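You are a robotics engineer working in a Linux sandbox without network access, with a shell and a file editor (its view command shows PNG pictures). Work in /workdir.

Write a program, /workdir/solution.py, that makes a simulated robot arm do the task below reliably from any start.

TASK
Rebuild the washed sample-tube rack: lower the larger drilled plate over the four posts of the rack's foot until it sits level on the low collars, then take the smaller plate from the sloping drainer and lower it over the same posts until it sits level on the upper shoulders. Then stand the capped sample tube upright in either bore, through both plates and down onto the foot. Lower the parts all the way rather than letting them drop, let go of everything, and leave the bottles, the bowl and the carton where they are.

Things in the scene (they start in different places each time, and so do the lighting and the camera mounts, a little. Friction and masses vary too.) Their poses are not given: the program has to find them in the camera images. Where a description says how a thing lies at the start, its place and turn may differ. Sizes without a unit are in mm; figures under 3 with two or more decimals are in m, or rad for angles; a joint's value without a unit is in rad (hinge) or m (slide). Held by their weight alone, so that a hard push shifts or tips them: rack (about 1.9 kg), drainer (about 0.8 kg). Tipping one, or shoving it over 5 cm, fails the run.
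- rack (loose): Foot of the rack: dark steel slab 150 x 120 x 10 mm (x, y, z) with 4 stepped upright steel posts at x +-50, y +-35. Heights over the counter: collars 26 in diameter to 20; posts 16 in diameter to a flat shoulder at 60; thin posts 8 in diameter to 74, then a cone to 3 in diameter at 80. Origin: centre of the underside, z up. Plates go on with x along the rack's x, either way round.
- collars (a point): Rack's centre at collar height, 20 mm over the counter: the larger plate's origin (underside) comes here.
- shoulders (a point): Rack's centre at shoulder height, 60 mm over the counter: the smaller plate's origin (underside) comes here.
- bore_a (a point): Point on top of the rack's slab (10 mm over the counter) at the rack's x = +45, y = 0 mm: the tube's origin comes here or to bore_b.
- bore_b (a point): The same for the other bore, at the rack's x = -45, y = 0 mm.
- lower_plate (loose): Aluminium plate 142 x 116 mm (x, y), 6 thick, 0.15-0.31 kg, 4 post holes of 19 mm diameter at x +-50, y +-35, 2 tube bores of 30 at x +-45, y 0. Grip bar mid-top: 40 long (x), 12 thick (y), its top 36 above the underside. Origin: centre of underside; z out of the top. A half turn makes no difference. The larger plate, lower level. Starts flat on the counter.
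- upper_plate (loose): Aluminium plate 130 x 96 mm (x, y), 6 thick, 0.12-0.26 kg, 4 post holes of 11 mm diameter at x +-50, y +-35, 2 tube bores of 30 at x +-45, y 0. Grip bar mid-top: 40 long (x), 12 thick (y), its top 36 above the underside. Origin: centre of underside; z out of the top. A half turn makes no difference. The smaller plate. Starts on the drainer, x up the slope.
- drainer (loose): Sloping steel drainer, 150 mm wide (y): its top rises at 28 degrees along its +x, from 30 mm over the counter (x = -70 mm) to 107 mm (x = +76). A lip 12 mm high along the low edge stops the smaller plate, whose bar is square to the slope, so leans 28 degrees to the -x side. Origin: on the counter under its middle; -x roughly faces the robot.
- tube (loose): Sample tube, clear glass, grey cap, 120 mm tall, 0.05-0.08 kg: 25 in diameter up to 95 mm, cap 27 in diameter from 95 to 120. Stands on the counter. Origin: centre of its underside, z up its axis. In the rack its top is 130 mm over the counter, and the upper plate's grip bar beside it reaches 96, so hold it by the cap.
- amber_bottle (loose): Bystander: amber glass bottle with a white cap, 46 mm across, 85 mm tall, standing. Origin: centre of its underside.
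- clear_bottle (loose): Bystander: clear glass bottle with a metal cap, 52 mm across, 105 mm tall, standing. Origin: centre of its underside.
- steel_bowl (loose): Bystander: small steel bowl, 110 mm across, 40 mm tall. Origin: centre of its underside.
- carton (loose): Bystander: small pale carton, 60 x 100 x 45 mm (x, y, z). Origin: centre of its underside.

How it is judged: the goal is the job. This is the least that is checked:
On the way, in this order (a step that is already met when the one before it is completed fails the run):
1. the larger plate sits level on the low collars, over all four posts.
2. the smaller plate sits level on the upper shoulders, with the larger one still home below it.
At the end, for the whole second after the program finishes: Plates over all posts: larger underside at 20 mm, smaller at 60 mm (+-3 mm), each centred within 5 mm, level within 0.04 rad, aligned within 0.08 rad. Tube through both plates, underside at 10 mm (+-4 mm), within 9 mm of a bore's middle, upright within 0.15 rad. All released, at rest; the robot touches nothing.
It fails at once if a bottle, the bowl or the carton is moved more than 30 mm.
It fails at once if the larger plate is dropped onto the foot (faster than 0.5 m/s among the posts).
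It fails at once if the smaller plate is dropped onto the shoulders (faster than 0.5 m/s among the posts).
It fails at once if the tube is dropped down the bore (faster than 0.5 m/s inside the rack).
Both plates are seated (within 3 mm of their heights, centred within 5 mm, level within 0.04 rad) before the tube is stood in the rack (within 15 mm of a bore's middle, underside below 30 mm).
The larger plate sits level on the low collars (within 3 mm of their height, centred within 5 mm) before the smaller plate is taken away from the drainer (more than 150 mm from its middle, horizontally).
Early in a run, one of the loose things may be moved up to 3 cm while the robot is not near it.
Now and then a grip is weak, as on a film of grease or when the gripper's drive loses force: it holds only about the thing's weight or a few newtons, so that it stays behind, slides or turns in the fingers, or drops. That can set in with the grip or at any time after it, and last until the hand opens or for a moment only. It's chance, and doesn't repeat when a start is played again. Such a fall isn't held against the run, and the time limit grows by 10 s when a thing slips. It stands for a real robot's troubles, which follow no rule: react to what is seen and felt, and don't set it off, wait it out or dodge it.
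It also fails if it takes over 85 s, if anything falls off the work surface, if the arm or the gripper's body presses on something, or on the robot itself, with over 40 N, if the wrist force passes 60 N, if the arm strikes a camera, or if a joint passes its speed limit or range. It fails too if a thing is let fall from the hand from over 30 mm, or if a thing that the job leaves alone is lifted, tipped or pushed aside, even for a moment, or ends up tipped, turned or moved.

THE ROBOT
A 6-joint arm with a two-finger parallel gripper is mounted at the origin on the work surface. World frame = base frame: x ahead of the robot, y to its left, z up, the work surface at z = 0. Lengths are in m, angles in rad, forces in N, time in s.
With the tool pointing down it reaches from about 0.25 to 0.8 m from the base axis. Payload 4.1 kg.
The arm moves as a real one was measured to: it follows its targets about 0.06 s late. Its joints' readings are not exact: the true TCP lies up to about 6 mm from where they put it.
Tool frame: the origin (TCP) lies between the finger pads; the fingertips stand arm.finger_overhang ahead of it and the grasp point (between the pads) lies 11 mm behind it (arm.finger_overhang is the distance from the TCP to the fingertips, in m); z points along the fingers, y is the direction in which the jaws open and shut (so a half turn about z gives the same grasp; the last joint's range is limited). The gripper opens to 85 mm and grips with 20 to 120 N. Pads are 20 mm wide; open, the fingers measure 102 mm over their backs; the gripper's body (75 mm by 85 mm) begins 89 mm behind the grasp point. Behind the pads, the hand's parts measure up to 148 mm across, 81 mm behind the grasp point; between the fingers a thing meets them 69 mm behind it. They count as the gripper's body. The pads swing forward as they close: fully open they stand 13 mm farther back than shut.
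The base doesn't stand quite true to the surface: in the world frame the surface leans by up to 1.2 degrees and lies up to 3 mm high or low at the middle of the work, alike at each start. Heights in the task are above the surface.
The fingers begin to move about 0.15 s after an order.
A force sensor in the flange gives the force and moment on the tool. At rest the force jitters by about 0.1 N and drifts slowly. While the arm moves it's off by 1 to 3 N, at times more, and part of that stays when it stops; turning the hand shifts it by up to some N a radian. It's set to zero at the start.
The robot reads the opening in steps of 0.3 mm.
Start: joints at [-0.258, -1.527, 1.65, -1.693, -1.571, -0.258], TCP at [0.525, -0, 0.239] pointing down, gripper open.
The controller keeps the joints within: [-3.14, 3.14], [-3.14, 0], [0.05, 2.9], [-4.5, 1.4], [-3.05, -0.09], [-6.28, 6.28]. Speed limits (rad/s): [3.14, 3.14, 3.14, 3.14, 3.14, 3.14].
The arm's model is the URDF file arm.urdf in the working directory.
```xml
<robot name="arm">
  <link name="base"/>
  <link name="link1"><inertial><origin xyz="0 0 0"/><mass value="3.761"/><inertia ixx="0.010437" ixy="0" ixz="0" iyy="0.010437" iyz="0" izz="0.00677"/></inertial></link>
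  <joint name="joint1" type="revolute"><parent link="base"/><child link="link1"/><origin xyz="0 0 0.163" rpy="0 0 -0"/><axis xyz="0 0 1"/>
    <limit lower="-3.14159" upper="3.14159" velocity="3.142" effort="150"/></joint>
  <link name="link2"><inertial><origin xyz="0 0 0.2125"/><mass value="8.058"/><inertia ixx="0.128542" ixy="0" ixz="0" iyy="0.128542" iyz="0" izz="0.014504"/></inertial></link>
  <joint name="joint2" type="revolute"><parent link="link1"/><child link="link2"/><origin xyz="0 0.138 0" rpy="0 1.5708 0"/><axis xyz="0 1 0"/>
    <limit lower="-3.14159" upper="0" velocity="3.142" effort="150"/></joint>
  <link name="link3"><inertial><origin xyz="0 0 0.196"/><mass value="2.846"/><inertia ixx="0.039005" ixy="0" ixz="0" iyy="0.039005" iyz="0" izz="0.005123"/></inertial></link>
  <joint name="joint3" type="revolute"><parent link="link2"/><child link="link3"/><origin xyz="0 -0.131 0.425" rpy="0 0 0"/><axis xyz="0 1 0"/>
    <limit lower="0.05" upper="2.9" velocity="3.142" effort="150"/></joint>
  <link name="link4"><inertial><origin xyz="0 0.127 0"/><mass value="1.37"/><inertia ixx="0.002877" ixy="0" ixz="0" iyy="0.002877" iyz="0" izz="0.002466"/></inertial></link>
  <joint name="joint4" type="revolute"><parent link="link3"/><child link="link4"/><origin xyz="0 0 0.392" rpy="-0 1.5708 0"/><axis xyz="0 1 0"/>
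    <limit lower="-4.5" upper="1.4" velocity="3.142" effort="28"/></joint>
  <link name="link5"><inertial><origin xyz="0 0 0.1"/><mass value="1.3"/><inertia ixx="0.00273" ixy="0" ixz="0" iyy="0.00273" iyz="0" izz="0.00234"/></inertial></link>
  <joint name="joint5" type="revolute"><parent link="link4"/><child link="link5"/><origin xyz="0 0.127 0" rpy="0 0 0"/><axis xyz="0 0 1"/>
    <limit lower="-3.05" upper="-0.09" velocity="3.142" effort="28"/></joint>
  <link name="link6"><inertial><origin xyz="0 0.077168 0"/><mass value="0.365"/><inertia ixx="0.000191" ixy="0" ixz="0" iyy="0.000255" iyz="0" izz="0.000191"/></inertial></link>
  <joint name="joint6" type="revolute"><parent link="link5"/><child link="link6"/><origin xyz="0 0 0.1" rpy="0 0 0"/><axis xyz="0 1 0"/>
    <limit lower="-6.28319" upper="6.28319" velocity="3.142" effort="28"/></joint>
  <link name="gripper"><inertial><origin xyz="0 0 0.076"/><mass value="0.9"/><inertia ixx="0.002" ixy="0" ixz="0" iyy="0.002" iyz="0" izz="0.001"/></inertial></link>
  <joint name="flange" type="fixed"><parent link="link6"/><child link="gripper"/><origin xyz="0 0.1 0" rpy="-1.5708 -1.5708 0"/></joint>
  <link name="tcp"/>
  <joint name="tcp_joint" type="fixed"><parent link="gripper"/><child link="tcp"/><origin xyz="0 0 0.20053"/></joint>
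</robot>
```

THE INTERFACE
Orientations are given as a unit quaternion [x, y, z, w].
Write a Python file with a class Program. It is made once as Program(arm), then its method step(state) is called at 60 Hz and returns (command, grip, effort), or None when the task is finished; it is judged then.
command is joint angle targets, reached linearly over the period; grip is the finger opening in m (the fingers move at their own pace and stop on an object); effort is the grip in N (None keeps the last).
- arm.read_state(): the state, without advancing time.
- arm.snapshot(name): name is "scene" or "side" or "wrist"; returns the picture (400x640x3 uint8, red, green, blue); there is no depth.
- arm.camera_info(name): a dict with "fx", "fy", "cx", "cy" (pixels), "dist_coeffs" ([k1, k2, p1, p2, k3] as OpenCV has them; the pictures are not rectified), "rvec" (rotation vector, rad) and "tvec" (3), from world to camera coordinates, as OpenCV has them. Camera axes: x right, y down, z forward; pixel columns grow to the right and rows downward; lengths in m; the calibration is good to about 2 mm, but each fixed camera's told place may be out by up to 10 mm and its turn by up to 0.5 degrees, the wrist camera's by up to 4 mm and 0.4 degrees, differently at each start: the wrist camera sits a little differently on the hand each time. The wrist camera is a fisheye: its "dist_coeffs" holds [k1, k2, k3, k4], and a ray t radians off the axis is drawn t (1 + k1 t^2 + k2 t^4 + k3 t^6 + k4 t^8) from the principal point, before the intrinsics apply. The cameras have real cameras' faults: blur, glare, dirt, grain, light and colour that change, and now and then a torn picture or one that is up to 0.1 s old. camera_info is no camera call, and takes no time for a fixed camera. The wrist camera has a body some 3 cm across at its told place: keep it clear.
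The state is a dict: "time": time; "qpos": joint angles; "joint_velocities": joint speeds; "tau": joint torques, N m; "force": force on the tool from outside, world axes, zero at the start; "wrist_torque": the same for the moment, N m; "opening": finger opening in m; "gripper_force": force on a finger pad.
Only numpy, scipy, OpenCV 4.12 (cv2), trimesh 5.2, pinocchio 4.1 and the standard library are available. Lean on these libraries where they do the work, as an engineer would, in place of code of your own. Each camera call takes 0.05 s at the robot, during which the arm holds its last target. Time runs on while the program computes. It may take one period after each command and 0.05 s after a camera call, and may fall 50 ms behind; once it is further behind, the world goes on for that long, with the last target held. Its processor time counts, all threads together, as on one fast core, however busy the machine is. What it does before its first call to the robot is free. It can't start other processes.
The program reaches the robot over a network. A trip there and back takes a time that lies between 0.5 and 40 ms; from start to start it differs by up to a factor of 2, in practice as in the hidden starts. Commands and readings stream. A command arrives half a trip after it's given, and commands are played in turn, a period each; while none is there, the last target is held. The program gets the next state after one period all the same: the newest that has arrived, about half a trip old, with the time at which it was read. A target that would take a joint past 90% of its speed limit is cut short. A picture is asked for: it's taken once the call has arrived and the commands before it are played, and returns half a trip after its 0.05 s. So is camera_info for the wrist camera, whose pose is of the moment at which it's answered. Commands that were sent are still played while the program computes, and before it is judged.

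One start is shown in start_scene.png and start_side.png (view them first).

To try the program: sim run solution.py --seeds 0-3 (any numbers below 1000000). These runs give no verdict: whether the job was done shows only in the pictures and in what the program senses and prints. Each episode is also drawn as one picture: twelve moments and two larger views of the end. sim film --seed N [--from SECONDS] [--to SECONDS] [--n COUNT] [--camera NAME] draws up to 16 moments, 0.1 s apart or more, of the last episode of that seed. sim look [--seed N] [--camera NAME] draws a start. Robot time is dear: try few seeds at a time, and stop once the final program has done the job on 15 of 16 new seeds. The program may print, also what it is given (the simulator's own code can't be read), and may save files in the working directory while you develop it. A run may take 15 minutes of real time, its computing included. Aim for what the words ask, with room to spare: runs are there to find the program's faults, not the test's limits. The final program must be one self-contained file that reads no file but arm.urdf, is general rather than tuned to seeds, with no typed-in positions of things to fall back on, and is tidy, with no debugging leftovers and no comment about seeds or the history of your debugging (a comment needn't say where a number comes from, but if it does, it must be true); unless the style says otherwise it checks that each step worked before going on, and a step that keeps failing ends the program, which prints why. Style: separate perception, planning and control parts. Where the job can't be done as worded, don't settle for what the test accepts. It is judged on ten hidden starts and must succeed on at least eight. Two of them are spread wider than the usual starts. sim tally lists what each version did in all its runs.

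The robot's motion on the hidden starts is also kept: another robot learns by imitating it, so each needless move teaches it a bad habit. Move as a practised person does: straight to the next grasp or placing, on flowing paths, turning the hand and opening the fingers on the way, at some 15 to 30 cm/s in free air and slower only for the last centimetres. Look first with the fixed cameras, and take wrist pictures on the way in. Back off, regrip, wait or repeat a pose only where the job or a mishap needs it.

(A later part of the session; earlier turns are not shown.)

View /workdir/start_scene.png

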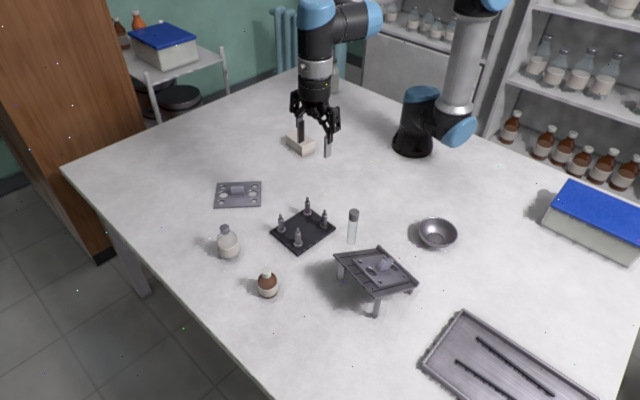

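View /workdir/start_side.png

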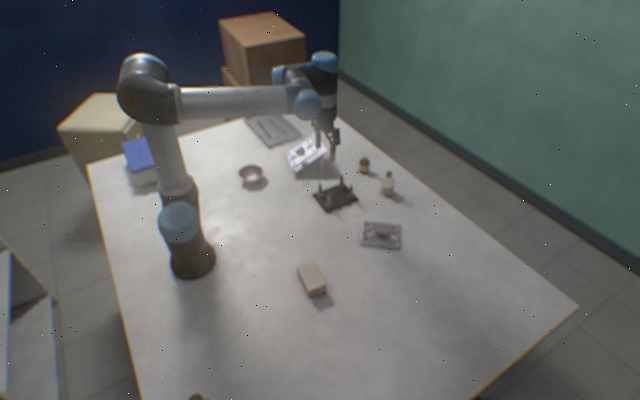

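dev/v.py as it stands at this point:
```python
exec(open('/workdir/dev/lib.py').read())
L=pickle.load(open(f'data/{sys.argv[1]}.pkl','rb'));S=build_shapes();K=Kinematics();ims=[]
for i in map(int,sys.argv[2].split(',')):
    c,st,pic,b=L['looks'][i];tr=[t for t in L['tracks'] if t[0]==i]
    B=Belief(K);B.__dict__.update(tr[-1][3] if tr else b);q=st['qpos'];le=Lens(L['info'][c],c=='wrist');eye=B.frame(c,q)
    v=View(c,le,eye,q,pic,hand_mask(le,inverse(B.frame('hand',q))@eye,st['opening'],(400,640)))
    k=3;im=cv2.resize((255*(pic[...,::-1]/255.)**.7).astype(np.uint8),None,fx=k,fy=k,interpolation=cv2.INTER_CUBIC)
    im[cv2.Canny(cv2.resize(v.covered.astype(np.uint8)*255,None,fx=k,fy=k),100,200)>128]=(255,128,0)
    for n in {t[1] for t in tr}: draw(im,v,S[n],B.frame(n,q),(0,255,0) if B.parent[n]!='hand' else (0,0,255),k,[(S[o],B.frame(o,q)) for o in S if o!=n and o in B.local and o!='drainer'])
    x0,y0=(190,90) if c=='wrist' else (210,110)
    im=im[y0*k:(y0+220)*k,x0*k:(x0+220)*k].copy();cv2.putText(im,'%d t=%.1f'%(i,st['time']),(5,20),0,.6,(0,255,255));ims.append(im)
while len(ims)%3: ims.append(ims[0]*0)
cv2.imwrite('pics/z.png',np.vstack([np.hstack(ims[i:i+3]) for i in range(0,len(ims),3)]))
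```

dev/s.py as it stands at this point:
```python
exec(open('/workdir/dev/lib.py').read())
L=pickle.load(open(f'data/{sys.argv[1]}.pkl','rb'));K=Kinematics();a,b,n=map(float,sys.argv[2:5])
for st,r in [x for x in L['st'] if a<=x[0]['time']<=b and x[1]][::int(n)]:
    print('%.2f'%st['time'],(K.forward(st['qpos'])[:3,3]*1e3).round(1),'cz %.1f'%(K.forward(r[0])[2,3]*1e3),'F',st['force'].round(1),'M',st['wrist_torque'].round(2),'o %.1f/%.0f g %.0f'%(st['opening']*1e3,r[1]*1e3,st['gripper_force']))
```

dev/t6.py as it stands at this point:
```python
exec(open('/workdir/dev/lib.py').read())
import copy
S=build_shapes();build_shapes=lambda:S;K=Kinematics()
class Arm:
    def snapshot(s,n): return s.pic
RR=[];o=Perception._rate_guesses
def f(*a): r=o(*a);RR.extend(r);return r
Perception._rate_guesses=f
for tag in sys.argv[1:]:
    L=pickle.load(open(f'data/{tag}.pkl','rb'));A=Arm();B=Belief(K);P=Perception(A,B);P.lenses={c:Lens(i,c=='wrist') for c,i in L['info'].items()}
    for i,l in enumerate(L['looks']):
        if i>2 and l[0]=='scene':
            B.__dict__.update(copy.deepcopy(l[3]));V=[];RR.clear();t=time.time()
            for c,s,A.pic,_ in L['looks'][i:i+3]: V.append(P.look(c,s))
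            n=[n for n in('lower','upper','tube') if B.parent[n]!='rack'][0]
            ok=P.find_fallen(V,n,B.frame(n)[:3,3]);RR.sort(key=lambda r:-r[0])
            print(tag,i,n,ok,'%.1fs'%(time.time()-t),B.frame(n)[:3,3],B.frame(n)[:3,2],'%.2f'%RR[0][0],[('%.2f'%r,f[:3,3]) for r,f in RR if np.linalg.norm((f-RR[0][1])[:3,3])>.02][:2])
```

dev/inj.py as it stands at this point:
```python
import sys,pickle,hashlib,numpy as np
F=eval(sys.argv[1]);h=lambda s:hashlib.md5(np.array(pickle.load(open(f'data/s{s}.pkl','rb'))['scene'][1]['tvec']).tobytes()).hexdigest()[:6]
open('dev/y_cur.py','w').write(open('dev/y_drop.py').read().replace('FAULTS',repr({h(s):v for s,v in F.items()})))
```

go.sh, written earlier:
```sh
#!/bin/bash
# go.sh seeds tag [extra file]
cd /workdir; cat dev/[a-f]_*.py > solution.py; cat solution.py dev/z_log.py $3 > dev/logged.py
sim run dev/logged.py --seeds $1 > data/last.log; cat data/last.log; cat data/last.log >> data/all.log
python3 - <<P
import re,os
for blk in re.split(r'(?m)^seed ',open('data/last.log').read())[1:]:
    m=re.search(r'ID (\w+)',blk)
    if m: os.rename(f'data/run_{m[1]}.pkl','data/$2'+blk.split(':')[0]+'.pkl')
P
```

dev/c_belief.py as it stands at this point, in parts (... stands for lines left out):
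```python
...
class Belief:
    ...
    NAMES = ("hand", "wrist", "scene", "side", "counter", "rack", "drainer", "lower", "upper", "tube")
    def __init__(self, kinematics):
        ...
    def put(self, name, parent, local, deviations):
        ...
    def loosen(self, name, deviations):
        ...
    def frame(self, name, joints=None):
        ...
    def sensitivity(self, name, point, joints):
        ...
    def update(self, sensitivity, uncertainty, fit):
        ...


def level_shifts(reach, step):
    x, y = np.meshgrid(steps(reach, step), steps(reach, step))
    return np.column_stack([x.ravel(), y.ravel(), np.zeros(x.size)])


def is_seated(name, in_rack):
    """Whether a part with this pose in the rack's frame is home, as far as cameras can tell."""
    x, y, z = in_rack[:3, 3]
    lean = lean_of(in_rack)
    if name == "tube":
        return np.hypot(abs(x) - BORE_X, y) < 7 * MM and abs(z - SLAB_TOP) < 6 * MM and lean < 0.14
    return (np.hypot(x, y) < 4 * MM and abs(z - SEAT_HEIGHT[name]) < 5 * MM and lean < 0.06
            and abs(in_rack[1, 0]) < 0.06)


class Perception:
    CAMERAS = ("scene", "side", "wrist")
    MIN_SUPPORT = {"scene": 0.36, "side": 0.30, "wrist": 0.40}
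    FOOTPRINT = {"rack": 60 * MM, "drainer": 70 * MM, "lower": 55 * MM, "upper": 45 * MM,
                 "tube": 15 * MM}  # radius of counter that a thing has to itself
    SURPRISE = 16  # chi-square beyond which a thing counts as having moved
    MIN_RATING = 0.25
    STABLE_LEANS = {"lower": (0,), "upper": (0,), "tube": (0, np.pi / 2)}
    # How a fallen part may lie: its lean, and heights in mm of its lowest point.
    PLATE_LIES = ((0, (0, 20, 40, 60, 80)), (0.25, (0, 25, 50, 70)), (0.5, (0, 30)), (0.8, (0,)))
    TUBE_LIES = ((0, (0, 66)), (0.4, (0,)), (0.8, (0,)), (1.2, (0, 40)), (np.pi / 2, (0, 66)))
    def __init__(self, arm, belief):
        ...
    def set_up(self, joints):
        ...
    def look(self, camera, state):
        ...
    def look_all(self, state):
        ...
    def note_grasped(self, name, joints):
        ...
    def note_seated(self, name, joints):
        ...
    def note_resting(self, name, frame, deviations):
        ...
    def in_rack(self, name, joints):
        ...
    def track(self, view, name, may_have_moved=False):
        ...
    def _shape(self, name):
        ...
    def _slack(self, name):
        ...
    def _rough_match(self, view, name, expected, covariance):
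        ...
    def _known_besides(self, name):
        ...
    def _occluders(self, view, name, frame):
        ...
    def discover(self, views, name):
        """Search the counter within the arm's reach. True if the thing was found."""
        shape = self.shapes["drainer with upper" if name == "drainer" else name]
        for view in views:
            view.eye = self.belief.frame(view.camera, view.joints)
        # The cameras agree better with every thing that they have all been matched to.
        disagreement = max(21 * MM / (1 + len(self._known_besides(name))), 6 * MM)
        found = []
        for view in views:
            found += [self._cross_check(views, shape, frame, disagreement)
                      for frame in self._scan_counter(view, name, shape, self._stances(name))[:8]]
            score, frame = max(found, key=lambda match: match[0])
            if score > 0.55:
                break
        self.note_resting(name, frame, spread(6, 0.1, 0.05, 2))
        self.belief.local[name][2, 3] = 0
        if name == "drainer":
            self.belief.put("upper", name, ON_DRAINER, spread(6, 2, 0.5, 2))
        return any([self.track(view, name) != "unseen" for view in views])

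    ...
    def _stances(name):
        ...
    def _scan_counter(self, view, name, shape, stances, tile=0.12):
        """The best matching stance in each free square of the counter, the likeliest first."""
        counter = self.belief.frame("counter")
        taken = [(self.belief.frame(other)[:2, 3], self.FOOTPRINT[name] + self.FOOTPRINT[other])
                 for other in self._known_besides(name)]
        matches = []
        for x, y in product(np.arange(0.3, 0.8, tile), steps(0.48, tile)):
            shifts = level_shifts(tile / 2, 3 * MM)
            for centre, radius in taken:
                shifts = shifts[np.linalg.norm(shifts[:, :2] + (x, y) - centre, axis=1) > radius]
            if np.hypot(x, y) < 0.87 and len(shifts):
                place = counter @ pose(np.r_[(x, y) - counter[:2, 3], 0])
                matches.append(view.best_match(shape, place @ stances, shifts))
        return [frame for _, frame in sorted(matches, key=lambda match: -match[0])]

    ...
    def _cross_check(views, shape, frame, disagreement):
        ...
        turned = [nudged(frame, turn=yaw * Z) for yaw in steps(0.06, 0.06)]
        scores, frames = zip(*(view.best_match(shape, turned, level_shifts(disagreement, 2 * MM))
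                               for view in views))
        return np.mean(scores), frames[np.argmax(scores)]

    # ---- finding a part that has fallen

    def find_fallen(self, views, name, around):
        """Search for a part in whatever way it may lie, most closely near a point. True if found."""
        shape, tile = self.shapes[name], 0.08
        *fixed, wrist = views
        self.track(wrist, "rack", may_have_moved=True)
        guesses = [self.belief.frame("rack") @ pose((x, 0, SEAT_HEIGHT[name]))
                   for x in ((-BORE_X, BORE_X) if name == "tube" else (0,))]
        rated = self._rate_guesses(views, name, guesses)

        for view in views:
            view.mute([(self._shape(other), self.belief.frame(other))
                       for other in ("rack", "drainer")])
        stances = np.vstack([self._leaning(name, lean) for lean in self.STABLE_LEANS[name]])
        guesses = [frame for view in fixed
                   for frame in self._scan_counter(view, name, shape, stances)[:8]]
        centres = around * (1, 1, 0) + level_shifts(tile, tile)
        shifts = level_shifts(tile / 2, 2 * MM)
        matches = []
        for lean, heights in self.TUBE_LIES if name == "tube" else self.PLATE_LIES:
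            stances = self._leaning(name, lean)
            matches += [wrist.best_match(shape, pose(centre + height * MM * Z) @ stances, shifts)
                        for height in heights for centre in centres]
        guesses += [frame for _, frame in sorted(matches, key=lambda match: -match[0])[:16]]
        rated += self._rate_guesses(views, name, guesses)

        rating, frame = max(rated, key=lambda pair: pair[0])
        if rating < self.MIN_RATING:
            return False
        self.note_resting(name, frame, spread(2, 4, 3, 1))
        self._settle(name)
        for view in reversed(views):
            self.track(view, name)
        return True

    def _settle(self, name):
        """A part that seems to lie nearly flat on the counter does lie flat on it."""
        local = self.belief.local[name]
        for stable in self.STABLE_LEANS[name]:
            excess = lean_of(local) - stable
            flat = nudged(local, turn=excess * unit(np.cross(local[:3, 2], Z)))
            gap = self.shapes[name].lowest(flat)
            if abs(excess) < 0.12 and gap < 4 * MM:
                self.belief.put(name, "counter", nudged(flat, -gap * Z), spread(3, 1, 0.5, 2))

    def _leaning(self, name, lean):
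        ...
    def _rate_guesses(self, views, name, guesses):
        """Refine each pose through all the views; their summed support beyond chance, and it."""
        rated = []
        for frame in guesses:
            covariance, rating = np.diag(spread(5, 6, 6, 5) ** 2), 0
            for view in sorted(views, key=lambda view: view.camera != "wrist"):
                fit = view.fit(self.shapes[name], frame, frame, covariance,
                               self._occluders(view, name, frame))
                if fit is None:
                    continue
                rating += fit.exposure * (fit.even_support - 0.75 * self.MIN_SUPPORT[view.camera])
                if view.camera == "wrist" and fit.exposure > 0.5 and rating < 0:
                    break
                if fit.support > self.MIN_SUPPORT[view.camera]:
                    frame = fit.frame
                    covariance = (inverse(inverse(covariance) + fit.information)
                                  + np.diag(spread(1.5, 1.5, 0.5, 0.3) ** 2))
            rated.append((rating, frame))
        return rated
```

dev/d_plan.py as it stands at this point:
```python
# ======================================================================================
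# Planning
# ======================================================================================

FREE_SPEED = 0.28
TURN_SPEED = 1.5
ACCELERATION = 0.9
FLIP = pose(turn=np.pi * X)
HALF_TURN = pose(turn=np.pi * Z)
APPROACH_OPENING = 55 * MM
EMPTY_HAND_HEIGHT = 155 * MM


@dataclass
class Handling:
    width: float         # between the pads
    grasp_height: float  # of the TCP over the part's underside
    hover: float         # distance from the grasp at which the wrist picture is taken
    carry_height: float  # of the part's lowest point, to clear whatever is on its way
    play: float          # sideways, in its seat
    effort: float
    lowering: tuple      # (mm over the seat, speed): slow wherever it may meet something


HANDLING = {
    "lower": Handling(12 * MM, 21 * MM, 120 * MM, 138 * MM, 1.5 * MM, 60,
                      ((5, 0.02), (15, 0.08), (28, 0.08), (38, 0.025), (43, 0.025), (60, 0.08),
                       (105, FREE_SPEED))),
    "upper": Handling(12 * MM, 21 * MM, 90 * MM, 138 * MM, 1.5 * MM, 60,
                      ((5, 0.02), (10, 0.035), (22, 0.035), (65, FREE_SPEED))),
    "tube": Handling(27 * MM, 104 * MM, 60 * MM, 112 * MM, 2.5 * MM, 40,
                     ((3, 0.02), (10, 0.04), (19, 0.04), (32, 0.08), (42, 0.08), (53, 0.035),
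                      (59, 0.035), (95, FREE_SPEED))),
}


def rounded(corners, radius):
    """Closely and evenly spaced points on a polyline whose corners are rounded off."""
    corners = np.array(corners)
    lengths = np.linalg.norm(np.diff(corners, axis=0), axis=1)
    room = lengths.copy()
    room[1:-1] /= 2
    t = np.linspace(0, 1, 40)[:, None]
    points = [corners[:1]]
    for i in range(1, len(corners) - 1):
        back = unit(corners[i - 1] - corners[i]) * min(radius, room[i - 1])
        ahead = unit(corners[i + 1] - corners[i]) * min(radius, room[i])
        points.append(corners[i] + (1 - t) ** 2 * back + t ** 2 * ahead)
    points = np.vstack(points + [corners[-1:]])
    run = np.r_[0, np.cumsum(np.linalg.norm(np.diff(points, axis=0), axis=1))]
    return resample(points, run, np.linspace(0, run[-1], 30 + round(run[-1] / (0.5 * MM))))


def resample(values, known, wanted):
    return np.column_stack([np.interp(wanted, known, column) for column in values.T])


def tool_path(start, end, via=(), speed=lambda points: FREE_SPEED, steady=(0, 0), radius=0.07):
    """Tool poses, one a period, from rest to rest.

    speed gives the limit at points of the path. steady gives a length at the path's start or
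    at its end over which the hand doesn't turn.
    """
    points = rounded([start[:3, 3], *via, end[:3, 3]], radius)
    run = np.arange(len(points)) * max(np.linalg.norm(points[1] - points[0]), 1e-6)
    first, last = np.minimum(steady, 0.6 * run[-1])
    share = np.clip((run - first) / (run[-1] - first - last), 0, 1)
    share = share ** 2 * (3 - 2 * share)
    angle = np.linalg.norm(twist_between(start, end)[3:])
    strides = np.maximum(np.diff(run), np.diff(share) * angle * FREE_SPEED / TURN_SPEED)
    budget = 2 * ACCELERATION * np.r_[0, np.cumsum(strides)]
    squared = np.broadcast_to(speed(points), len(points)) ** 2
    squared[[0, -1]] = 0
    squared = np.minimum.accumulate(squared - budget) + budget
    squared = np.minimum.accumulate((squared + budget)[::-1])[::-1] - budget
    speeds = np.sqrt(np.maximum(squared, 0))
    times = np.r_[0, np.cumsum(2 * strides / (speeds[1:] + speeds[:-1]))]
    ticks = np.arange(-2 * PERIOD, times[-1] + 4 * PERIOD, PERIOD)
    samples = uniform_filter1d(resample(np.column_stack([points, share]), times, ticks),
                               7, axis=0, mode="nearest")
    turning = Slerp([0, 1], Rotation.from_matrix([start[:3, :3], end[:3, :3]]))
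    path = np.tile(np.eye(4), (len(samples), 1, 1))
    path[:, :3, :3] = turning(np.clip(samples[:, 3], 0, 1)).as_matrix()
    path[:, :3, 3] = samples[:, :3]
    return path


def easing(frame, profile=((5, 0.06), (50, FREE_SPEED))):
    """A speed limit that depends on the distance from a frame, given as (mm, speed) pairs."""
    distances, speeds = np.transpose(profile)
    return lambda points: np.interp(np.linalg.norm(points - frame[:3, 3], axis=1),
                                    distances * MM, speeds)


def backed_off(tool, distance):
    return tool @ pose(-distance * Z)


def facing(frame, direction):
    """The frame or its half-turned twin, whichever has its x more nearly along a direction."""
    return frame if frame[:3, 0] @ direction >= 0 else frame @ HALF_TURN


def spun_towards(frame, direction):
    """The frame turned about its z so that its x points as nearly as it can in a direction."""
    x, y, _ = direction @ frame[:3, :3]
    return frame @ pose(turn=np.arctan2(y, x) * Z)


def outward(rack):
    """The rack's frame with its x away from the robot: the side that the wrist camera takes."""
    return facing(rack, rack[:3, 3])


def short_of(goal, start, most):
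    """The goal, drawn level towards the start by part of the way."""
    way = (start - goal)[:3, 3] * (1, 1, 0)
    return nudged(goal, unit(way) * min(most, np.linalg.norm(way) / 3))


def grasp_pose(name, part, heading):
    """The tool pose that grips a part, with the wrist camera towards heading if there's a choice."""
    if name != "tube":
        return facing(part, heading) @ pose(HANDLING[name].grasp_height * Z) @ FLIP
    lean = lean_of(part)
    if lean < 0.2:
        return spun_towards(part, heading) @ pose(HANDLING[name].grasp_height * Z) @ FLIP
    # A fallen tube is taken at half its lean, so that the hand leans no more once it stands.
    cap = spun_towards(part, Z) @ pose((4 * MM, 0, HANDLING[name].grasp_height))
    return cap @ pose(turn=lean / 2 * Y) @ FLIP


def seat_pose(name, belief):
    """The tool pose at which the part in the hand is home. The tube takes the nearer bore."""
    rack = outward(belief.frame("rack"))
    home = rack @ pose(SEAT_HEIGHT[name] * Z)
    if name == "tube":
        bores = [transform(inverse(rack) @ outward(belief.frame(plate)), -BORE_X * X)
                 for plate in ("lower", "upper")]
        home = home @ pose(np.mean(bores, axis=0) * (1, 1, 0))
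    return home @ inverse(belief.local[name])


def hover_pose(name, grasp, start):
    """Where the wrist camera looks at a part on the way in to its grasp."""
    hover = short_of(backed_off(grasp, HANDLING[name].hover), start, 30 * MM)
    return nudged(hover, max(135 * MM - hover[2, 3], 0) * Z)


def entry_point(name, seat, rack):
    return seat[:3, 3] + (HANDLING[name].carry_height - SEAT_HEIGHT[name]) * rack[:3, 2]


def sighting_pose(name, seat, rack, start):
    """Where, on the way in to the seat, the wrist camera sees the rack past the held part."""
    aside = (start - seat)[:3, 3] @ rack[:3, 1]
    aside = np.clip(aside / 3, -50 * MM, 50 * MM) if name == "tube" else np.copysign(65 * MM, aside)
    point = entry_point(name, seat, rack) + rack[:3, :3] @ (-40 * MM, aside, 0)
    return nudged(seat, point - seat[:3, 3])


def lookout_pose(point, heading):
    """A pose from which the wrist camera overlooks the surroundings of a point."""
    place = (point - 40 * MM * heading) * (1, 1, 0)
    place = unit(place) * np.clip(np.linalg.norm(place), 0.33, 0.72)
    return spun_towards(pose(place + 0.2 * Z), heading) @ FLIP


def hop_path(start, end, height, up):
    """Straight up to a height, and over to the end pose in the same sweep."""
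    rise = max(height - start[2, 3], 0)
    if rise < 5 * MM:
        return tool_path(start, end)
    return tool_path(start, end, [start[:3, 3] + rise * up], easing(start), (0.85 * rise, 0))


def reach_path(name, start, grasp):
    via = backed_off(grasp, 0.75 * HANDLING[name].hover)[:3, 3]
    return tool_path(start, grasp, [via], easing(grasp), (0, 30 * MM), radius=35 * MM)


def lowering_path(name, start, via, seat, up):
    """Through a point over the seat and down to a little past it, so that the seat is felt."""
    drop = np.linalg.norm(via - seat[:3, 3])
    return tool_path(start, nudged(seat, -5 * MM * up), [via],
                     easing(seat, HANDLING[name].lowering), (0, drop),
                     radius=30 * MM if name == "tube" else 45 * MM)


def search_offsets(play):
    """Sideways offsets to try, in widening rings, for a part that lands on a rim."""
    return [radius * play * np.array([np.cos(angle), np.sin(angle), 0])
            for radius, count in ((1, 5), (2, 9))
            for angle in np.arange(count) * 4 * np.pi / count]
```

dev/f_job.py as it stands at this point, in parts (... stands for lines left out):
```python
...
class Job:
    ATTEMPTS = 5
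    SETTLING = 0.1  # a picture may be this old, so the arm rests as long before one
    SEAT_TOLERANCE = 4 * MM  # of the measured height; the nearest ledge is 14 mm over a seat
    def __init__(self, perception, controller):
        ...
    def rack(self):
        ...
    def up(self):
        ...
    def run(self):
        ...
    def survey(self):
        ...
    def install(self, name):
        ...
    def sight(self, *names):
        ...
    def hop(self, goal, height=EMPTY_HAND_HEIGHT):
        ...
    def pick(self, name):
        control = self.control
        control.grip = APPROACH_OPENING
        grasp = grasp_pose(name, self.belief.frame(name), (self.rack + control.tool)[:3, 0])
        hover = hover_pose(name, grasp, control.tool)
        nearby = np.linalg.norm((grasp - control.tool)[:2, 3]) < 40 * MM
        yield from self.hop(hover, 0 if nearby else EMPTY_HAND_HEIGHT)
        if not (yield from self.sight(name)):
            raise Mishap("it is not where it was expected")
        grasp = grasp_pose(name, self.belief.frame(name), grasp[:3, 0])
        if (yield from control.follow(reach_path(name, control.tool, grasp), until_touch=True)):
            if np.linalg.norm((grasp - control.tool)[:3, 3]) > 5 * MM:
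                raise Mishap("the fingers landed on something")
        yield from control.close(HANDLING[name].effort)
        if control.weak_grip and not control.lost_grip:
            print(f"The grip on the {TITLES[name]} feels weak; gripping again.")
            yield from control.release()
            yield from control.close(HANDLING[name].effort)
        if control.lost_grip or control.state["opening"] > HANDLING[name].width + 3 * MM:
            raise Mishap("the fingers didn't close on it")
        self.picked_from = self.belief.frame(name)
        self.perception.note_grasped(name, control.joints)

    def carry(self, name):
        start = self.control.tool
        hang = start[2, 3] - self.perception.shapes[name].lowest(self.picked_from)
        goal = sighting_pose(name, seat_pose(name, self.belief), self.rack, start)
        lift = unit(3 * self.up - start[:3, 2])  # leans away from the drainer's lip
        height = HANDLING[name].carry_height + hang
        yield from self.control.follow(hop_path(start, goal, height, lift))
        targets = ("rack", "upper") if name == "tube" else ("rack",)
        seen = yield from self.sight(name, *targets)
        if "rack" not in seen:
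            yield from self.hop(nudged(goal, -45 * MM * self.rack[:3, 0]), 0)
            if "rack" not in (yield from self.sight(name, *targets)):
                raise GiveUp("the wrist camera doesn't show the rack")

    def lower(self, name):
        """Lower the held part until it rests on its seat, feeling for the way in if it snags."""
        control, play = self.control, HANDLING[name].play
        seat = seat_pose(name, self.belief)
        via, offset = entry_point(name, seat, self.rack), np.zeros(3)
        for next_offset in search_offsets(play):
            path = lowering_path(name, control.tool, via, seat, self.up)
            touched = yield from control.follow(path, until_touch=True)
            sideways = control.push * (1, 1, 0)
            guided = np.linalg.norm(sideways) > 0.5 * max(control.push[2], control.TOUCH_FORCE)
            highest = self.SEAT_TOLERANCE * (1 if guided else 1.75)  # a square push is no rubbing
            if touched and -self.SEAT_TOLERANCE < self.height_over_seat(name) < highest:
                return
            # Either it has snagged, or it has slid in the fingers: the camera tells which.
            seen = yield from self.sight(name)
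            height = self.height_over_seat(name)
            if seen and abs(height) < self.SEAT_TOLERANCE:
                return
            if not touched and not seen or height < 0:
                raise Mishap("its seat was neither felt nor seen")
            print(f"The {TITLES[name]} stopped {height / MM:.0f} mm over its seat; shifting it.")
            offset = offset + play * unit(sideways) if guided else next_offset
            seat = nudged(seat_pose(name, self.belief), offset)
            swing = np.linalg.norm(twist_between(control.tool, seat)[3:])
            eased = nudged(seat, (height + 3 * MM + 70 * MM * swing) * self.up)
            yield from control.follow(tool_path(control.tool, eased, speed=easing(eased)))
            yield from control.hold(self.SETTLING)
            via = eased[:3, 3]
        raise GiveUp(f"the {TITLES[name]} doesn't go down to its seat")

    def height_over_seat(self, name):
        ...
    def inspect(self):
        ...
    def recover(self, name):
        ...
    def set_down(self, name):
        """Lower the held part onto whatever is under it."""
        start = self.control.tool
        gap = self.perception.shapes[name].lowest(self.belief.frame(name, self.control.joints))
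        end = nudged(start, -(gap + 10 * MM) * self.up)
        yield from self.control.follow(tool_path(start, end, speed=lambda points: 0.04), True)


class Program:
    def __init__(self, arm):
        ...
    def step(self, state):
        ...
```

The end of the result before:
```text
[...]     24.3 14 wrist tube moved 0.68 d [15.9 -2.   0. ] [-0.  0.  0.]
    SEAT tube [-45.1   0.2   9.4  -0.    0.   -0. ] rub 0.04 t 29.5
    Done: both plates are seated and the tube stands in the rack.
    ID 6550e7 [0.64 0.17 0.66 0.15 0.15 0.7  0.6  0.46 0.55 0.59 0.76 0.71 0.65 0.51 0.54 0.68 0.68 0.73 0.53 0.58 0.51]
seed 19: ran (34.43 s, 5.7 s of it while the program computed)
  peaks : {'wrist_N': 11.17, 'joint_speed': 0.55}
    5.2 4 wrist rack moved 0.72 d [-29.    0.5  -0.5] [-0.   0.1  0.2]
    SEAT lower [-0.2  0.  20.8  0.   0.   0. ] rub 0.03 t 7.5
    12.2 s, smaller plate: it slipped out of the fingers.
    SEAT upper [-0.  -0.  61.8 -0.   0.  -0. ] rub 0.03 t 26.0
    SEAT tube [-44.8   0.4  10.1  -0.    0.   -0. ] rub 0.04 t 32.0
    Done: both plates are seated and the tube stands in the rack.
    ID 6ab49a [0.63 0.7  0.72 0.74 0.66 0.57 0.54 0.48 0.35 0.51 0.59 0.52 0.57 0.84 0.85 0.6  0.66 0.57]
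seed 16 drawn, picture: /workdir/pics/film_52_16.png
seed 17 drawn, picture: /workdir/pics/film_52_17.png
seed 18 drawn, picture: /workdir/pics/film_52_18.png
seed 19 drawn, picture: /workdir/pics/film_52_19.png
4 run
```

```bash
cd /workdir; python3 dev/v.py E17 15,16,17; python3 - <<'E'
import cv2,numpy as np,pickle
a=[cv2.imread(f'pics/film_52_{s}.png')[675:] for s in(16,17,18,19)]
L=pickle.load(open('data/E16.pkl','rb'))
r=lambda i:cv2.resize(i,(1800,i.shape[0]*1800//i.shape[1]),interpolation=cv2.INTER_AREA)
cv2.imwrite('pics/z.png',np.vstack([r(np.hstack(a[:2])),r(np.hstack(a[2:])),r(np.hstack([L['looks'][i][2][...,::-1] for i in (8,10,3)])),r(cv2.imread('pics/z.png'))]))
E
grep -A22 "^seed 17:" data/last.log | tail -12; python3 dev/s.py E17 26.6 28.6 6; python3 dev/t6.py E16
```

View /workdir/pics/z.png

```text
    20.6 s, tube: it slipped out of the fingers.
    21.5 13 side tube unseen -1.00 d [0. 0. 0.] [ 0. -0. -0.]
    28.1 17 wrist tube confirmed 0.44 d [0.2 0.1 0.3] [-0.  0. -0.]
    28.1 s, tube: its seat was neither felt nor seen.
    29.6 20 wrist rack moved 0.59 d [-2.2 -1.1  0.2] [-0.  -0.   0.1]
    SEAT tube [-39.4  -2.2  10.3  -1.3  -0.7   0.1] rub 1.08 t 29.6
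    Done: both plates are seated and the tube stands in the rack.
    ID ba46ec [ 0.62  0.65  0.65  0.65  0.68  0.57  0.5   0.86  0.4   0.63  0.65  0.28  0.63  0.36  0.63  0.86 -1.    0.65  0.78  0.87  0.58  0.62  0.44  0.59  0.84  0.61  0.76]
seed 18: ran (31.94 s, 2.75 s of it while the program computed)
  peaks (forces smoothed over 0.04 s; joint_speed as a share of its limit): {'wrist_N': 18.91, 'joint_speed': 0.43}
  printed:
    6.2 4 wrist lower unseen 0.17 d [0. 0. 0.] [-0.  0. -0.]
26.60 [561.   27.2 160.6] cz 156.0 F [0.4 0.5 1.4] M [-0.02  0.04  0.01] o 26.1/0 g 10
26.70 [561.1  27.1 155.1] cz 148.6 F [0.3 0.3 0.9] M [0.01 0.04 0.01] o 26.1/0 g 10
26.80 [561.1  27.  147.6] cz 140.8 F [1.4 0.6 0.4] M [-0.02  0.08  0.04] o 26.1/0 g 10
26.90 [561.1  26.8 139.8] cz 134.2 F [ 0.4  1.1 -0.3] M [-0.    0.06  0.02] o 26.1/0 g 10
27.00 [561.1  26.7 133.4] cz 129.4 F [ 0.1 -0.3  0.6] M [0.   0.04 0.  ] o 26.1/0 g 10
27.10 [561.2  26.6 128.8] cz 125.4 F [ 0.3  0.2 -0.2] M [-0.03  0.05  0.  ] o 26.1/0 g 10
27.20 [561.2  26.6 124.8] cz 121.4 F [0.1 0.1 0.2] M [-0.01  0.04  0.  ] o 26.1/0 g 10
27.30 [561.3  26.5 120.8] cz 117.7 F [ 0.2 -0.1 -0.1] M [-0.01  0.05  0.02] o 26.1/0 g 10
27.40 [561.3  26.4 117.2] cz 114.8 F [ 0.3 -0.3  0. ] M [0.01 0.05 0.01] o 26.1/0 g 10
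27.50 [561.3  26.4 114.4] cz 112.6 F [0.2 0.6 0.2] M [-0.02  0.04  0.  ] o 26.1/0 g 10
27.60 [561.3  26.3 112.2] cz 110.6 F [0.2 0.2 0.4] M [-0.    0.04  0.  ] o 26.1/0 g 10
27.70 [561.4  26.3 110.3] cz 108.6 F [0.3 0.2 0.2] M [-0.    0.06  0.02] o 26.1/0 g 10
27.80 [561.4  26.3 108.3] cz 106.5 F [ 0.3 -0.   2.6] M [-0.02  0.08  0.01] o 26.1/0 g 10
27.90 [561.5  26.2 106.4] cz 105.2 F [0.4 0.4 2. ] M [-0.02  0.08  0.01] o 26.1/0 g 10
28.00 [561.4  26.2 105.2] cz 105.1 F [ 0.3 -0.   1.7] M [-0.01  0.07  0.01] o 26.1/0 g 11
28.17 [561.5  26.2 105.2] cz 104.8 F [ 0.1 -0.   1.4] M [-0.01  0.08  0.02] o 26.1/0 g 11
28.27 [561.6  26.2 104.7] cz 102.0 F [ 0.5 -0.3  2.2] M [0.02 0.07 0.02] o 26.1/0 g 11
28.37 [562.2  26.  102.3] cz 101.4 F [-4.9  1.7 30.5] M [ 0.17  1.04 -0.01] o 24.5/55 g 42
28.47 [562.4  26.  102.6] cz 101.4 F [-1.9  1.  13.2] M [ 0.14  0.66 -0.01] o 24.5/55 g 40
28.57 [561.9  26.1 102.1] cz 101.4 F [ 0.2  1.2 -0.1] M [-0.    0.06  0.  ] o 30.4/55 g 0
E16 8 tube True 2.0s [0.616 0.072 0.005] [ 0.    -0.011  1.   ] 0.25 [('0.13', array([0.269, 0.231, 0.016])), ('0.11', array([0.469, 0.091, 0.014]))]
```

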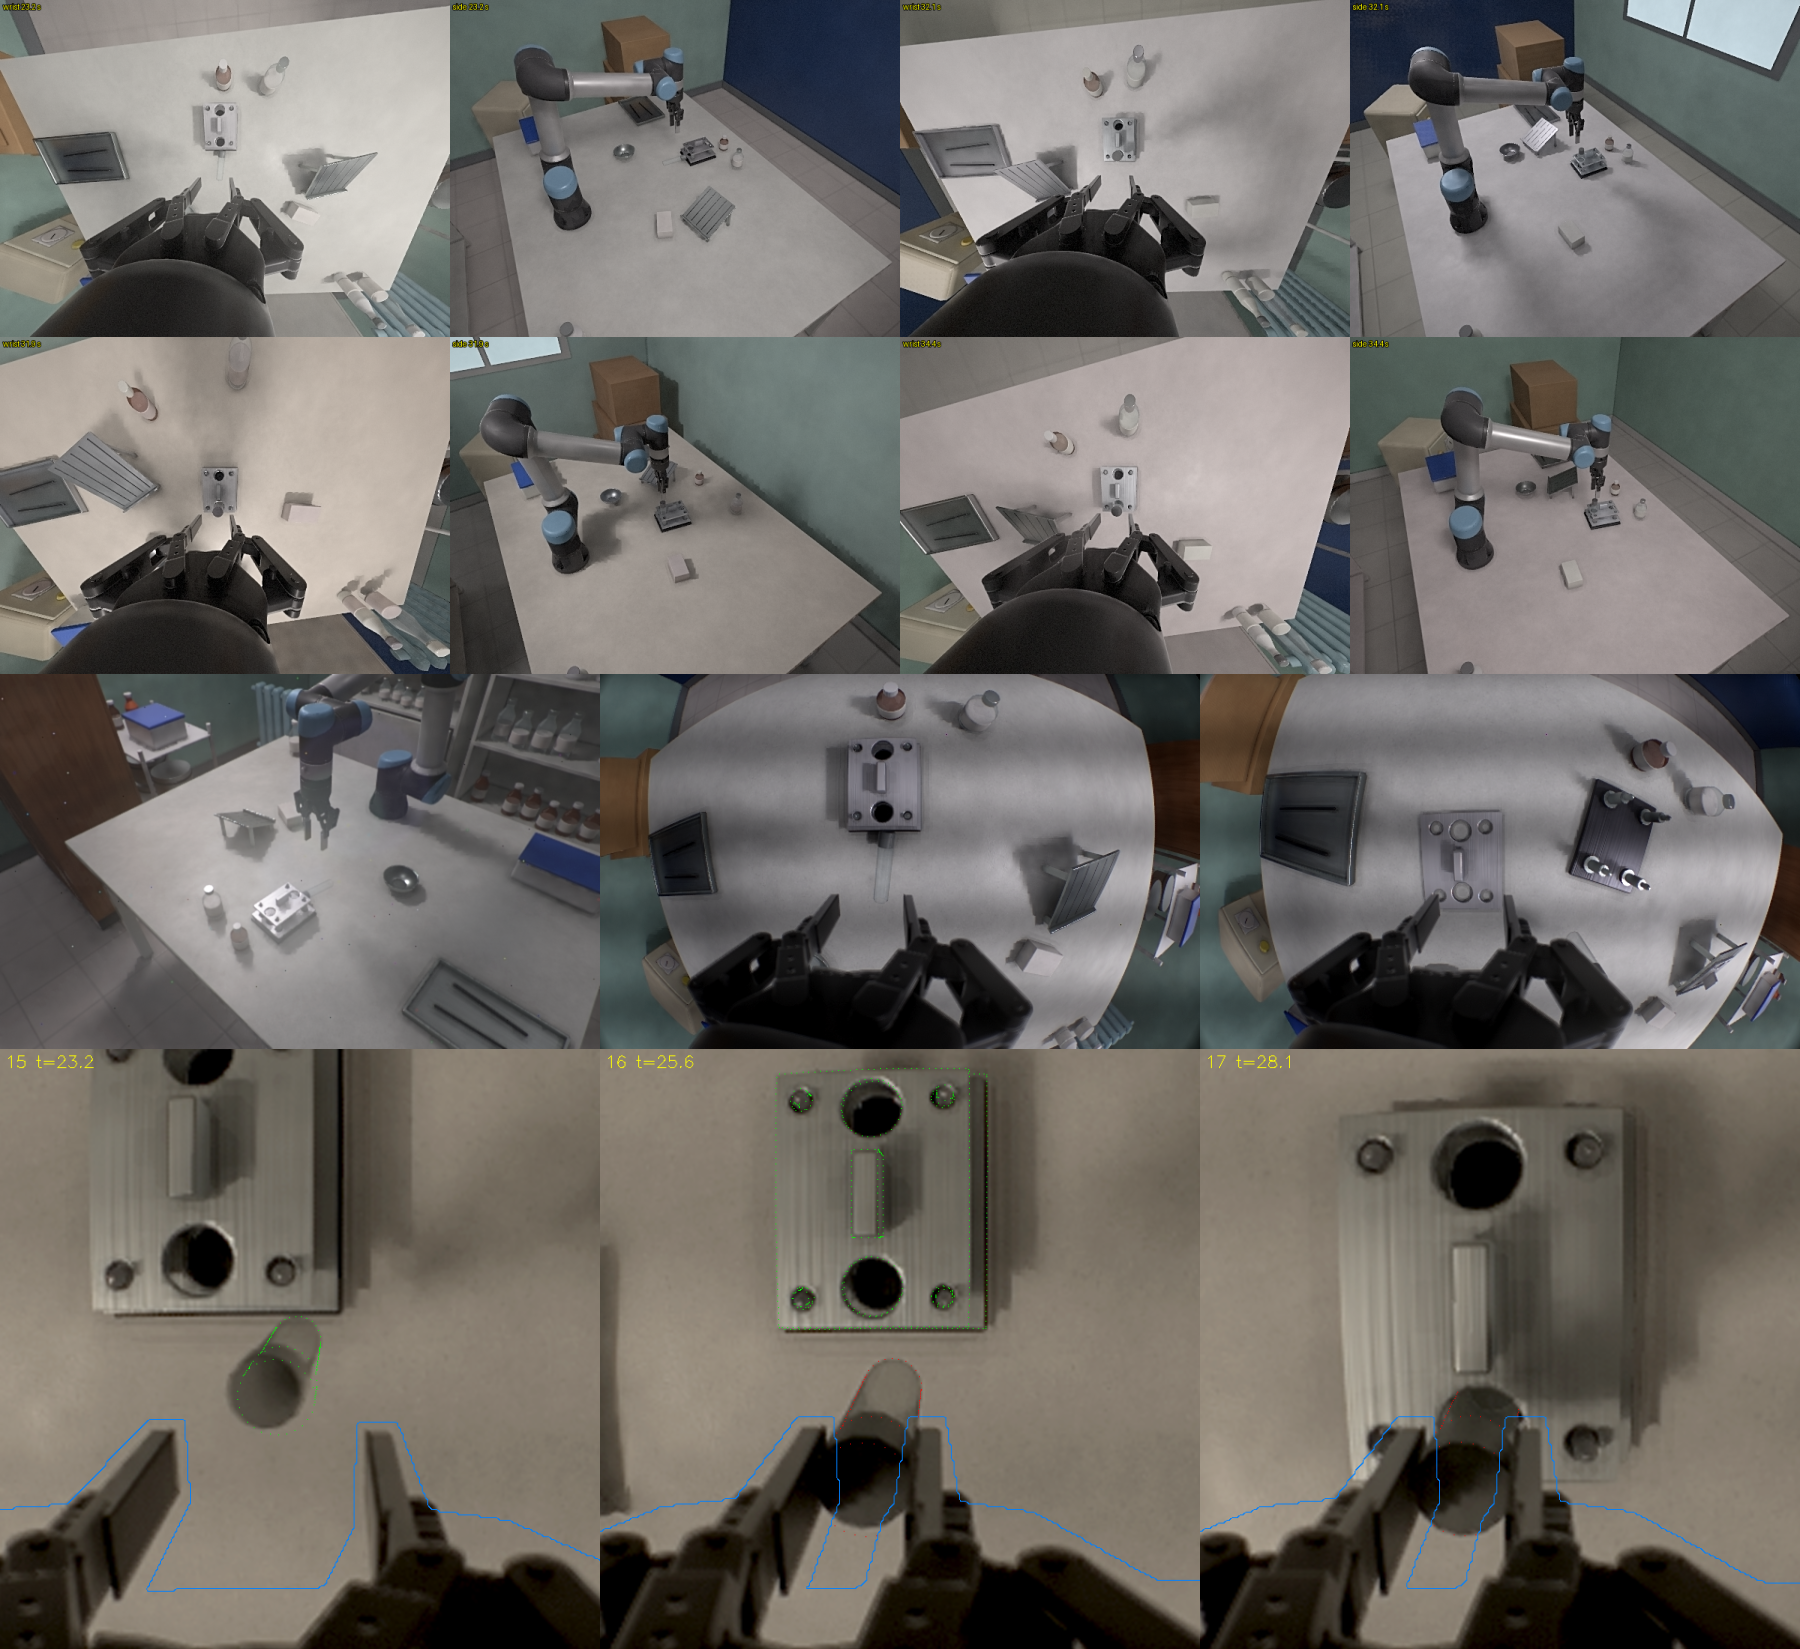

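```bash
cd /workdir; python3 - <<'E'
exec(open('dev/ed.py').read())
p='dev/c_belief.py';s=open(p).read()
a=s.index("    def find_fallen");b=s.index("    def _settle")
s=s[:a]+'''    def find_fallen(self, views, name, around):
        """Search for a part in whatever way it may lie, most closely near a point. True if found."""
        self.track(views[-1], "rack", may_have_moved=True)
        rated = []
        for guesses in self._guess_fallen(views, name, around):
            rated += self._rate_guesses(views, name, guesses)
            rating, frame = max(rated, key=lambda pair: pair[0])
            if rating > self.SURE_RATING:
                break
        if rating < self.MIN_RATING:
            return False
        self.note_resting(name, frame, spread(2, 4, 3, 1))
        self._settle(name)
        return any([self.track(view, name) != "unseen" for view in reversed(views)])

    def _guess_fallen(self, views, name, around, tile=0.08):
        """Batches of poses to try: on its seat, near where it fell, anywhere on the counter."""
        shape = self.shapes[name]
        *fixed, wrist = views
        seats = [self.belief.frame("rack") @ pose((x, 0, SEAT_HEIGHT[name]))
                 for x in ((-BORE_X, BORE_X) if name == "tube" else (0,))]
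        if name != "tube":
            yield seats  # before muting, as a seated plate's edges run along the rack's own
        for view in views:
            view.mute([(self._shape(other), self.belief.frame(other))
                       for other in ("rack", "drainer")])
        yield seats

        centres = around * (1, 1, 0) + level_shifts(tile, tile)
        shifts = level_shifts(tile / 2, 2 * MM)
        for lean, heights in self.TUBE_LIES if name == "tube" else self.PLATE_LIES:
            stances = self._leaning(name, lean)
            yield likeliest(wrist.best_match(shape, pose(centre + height * MM * Z) @ stances, shifts)
                            for height in heights for centre in centres)

        stances = np.vstack([self._leaning(name, lean) for lean in self.STABLE_LEANS[name]])
        for view in fixed:
            yield self._scan_counter(view, name, shape, stances)

'''+s[b:]
open(p,'w').write(s)
ed('c_belief.py','        return [frame for _, frame in sorted(matches, key=lambda match: -match[0])]\n','        return likeliest(matches)\n',
'self._stances(name))[:8]]','self._stances(name))]','The best matching stance in each free square of the counter, the likeliest first.','The likeliest of the stances that match best in each free square of the counter.',
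'def is_seated(','''def likeliest(matches, count=8):
    """The frames of the best few (score, frame) pairs."""
    return [frame for _, frame in sorted(matches, key=lambda match: -match[0])[:count]]


def is_seated(''','    MIN_RATING = 0.25\n','    MIN_RATING, SURE_RATING = 0.25, 0.65\n','"wrist": 0.40','"wrist": 0.36','fit.even_support - 0.75','fit.even_support - 0.78',
'((0, (0, 66)), (0.4, (0,)), (0.8, (0,)), (1.2, (0, 40)), (np.pi / 2, (0, 66)))','((0, (0, 66)), (np.pi / 2, (0, 66)), (1.2, (0, 40)), (0.8, (0,)), (0.4, (0,)))')
ed('d_plan.py','def seat_pose(','''def is_obstructed(grasp, obstacles):
    """Whether the fingers would cross the bulk of the rack or the drainer on their way to a grasp."""
    fingers = transform(grasp, np.array(list(product([0], (-35, 35), range(-120, 1, 10)))) * MM)
    return any((np.abs(transform(inverse(frame), fingers)) < np.array([85, 80, 105]) * MM)
               .all(axis=1).any() for frame in obstacles)


def drag_pose(tube, heading):
    """The upright tool pose that grips a fallen tube towards its lower end."""
    point = transform(tube, 45 * MM * Z) + 2 * MM * Z
    return facing(spun_towards(pose(point), tube[:3, 2]), heading) @ FLIP


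def seat_pose(''')
ed('f_job.py','''        grasp = grasp_pose(name, self.belief.frame(name), (self.rack + control.tool)[:3, 0])
''','''        if name == "tube":
            yield from self.free_tube()
        grasp = grasp_pose(name, self.belief.frame(name), (self.rack + control.tool)[:3, 0])
''','''    def carry(self''','''    def free_tube(self):
        """If the tube has fallen with its cap against something, draw it clear along its length."""
        control, tube = self.control, self.belief.frame("tube")
        obstacles = [self.rack, self.belief.frame("drainer")]
        if lean_of(tube) < 1.3 or not is_obstructed(grasp_pose("tube", tube, X), obstacles):
            return
        grasp = drag_pose(tube, control.tool[:3, 0])
        yield from control.follow(reach_path(control.tool, grasp, 0.15), until_touch=True)
        yield from control.close(HANDLING["tube"].effort)
        shift = -0.1 * unit(tube[:3, 2] - (tube[:3, 2] @ self.up) * self.up)
        arc = grasp[:3, 3] + shift / 2 + 20 * MM * self.up
        yield from control.follow(tool_path(control.tool, nudged(grasp, shift), [arc],
                                            lambda points: 0.08))
        yield from control.release()
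        self.perception.note_resting("tube", nudged(tube, shift), spread(5, 1, 0.5, 2))

    def carry(self''','reach_path(name, control.tool, grasp), until_touch=True)):','path, until_touch=True)):',
'''grasp[:3, 0])
        if (yield''','''grasp[:3, 0])
        path = reach_path(control.tool, grasp, 0.75 * HANDLING[name].hover)
        if (yield''',
'if seen and abs(height) < self.SEAT_TOLERANCE:','if seen and height < self.SEAT_TOLERANCE:','if not touched and not seen or height < 0:','if not seen and height < self.SEAT_TOLERANCE:')
ed('d_plan.py','''def reach_path(name, start, grasp):
    via = backed_off(grasp, 0.75 * HANDLING[name].hover)[:3, 3]
''','''def reach_path(start, grasp, run_in):
    """Curve onto the grasp's axis, and run in along it."""
    via = backed_off(grasp, run_in)[:3, 3]
''')
ed('f_job.py','speed=lambda points: 0.04), True)','speed=lambda points: 0.03), True)')
E
python3 dev/t6.py D7 D8 D9 D10 D11 E16 E17 E18 E19 | cut -c1-130
python3 dev/inj.py "{9:('tube','drop',.5),16:('tube','drop',.42)}"; dev/go.sh 9,16 F dev/y_cur.py
```

```text
D7 4 lower True 0.9s [ 0.541  0.231 -0.004] [0.007 0.015 1.   ] 0.72 [('0.15', array([0.569, 0.069, 0.   ])), ('0.02', array([0.54
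D8 7 upper True 5.3s [ 0.436  0.06  -0.002] [0.01  0.015 1.   ] 0.37 [('0.08', array([0.443, 0.057, 0.017])), ('0.02', array([0.44
D9 12 tube True 2.4s [0.299 0.02  0.011] [ 0.325  0.945 -0.016] 0.33 [('0.21', array([0.324, 0.108, 0.011])), ('0.16', array([0.39
D9 16 tube True 2.2s [0.232 0.042 0.01 ] [ 0.281  0.959 -0.017] 0.38 [('0.16', array([0.264, 0.143, 0.013])), ('0.15', array([ 0.6
D9 21 tube False 2.3s [ 0.715 -0.029 -0.001] [-0.934 -0.119  0.336] 0.24 [('0.24', array([ 0.626, -0.102,  0.011])), ('0.21', arra
D10 7 upper True 0.2s [ 0.531 -0.104  0.064] [-0.022  0.042  0.999] 0.76 []
D11 11 tube True 0.6s [ 0.493  0.077 -0.005] [-0.007  0.018  1.   ] 0.95 [('-0.01', array([0.371, 0.193, 0.   ])), ('-0.04', array
E16 8 tube False 2.3s [0.579 0.078 0.112] [0.015 0.001 1.   ] 0.12 [('0.12', array([0.269, 0.231, 0.016])), ('0.11', array([0.674,
E17 12 tube True 0.4s [ 0.514 -0.01  -0.004] [-0.008  0.013  1.   ] 0.66 [('0.01', array([0.561, 0.025, 0.006])), ('-0.06', array(
E17 18 tube True 2.4s [0.564 0.026 0.005] [ 0.011 -0.045  0.999] 0.44 [('0.14', array([0.405, 0.33 , 0.004])), ('0.14', array([ 0.
E18 7 lower True 5.5s [ 0.4   -0.152 -0.001] [-0.007  0.012  1.   ] 0.57 [('0.16', array([ 0.476, -0.038,  0.012])), ('0.10', arra
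E19 7 upper False 4.9s [0.522 0.194 0.16 ] [-0.385  0.174  0.906] 0.19 [('0.05', array([0.567, 0.287, 0.053])), ('0.04', array([ 0
E19 10 upper True 4.6s [0.427 0.296 0.017] [-0.357  0.133  0.925] 0.27 [('-0.01', array([0.542, 0.257, 0.031])), ('-0.01', array([
seed 9: ran (36.53 s, 2.81 s of it while the program computed)
  peaks : {'wrist_N': 10.68, 'joint_speed': 0.71}
    2.6 3 wrist lower moved 0.67 d [-14.2  20.    0.5] [-0.1 -0.1  0.1]
    SEAT lower [-0.  -0.  20.8  0.   0.  -0. ] rub 0.04 t 8.7
    14.0 7 wrist rack confirmed 0.52 d [-0.7 -0.3 -0.1] [-0.   0.   0.1]
    SEAT upper [-0.1  0.  62.3  0.   0.  -0. ] rub 0.03 t 15.6
    19.6 s, tube: it slipped out of the fingers.
    20.5 11 wrist tube confirmed 0.54 d [-4.7  0.6  1. ] [0.1 0.1 1.5]
    20.5 10 side tube confirmed 0.40 d [ 0.3 -1.2  1. ] [ 0.1  0.1 -1.6]
    20.5 9 scene tube confirmed 0.43 d [-0.  -2.4  0.1] [ 0.  -0.  -0.3]
    23.8 12 wrist tube unseen 0.03 d [0. 0. 0.] [0. 0. 0.]
    23.8 13 wrist tube unseen 0.03 d [0. 0. 0.] [0. 0. 0.]
    23.9 14 wrist tube unseen 0.02 d [0. 0. 0.] [0. 0. 0.]
    24.0 s, tube: it is not where it was expected.
    25.3 17 wrist rack moved 0.58 d [ 5.5  5.3 -0. ] [ 0.  -0.   0.5]
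    25.3 17 wrist tube confirmed 0.44 d [1.4 0.2 0.3] [-0.   0.1 -0.6]
    25.3 16 side tube confirmed 0.45 d [-0.1  0.2  0. ] [-0.   0.   0.2]
    25.3 15 scene tube confirmed 0.48 d [-0.   0.2 -0.1] [-0.  -0.   0.1]
    27.7 18 wrist tube confirmed 0.52 d [-1.   0.2 -1.1] [-0.1 -0.1 -0.3]
    31.8 19 wrist tube moved 0.85 d [-6.9 -1.4 -2. ] [-0.2  1.3 -0. ]
    31.8 19 wrist rack moved 0.53 d [-0.8 -4.9  0.5] [ 0.  -0.1 -0.7]
    31.9 20 wrist rack confirmed 0.53 d [0.1 0.  0.1] [ 0. -0. -0.]
    SEAT tube [-45.   -0.   10.3   0.    0.   -0. ] rub 0.08 t 34.0
    Done: both plates are seated and the tube stands in the rack.
    ID fb627e [0.67 0.68 0.67 0.68 0.64 0.59 0.52 0.81 0.67 0.54 0.4  0.43 0.03 0.03 0.02 0.58 0.44 0.45 0.48 0.52 0.85 0.53 0.58 0.85 0.53 0.66]
seed 16: ran (39.08 s, 2.84 s of it while the program computed)
  peaks : {'wrist_N': 10.67, 'joint_speed': 0.52}
    2.2 3 wrist lower confirmed 0.41 d [-1.4 -0.8  0.7] [ 0.1 -0.  -0.3]
    SEAT lower [-0.1  0.  21.6 -0.   0.   0. ] rub 0.07 t 7.6
    14.1 6 wrist upper confirmed 0.52 d [ 0.4  0.7 -1.5] [ 0.1 -0.   0.1]
    SEAT upper [-0.1  0.  59.   0.   0.   0. ] rub 0.05 t 15.8
    19.9 s, tube: it slipped out of the fingers.
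    20.8 9 side tube unseen 0.27 d [0. 0. 0.] [ 0. -0.  0.]
    20.8 8 scene tube unseen 0.34 d [0. 0. 0.] [ 0. -0.  0.]
    24.1 s, tube: it slipped out of the fingers.
    25.7 13 wrist tube confirmed 0.46 d [-0.9  0.8  0.2] [-0.  -0.  -0.2]
    25.7 12 side tube unseen 0.29 d [0. 0. 0.] [-0.  0.  0.]
    25.7 11 scene tube confirmed 0.37 d [ 0.3 -0.1 -0.2] [ 0.   0.  -0.1]
    29.7 14 wrist tube moved 0.55 d [12.9 -4.5 -0. ] [-0.  -0.  -0.2]
    31.8 s, tube: it slipped out of the fingers.
    37.3 17 wrist tube moved 0.78 d [-5.3  0.7  2.2] [ 0.4  4.6 -0. ]
    37.3 17 wrist rack moved 0.63 d [ 5.4 -1.3 -0.1] [0. 0. 0.]
    Stopped: the path leaves the arm's reach.
    ID 8aa741 [0.41 0.63 0.67 0.65 0.52 0.59 0.77 0.61 0.59 0.27 0.34 0.59 0.46 0.29 0.37 0.55 0.56 0.56 0.78 0.63 0.64 0.78 0.62]
seed 9 drawn, picture: /workdir/pics/film_54_9.png
seed 16 drawn, picture: /workdir/pics/film_54_16.png
2 run
```

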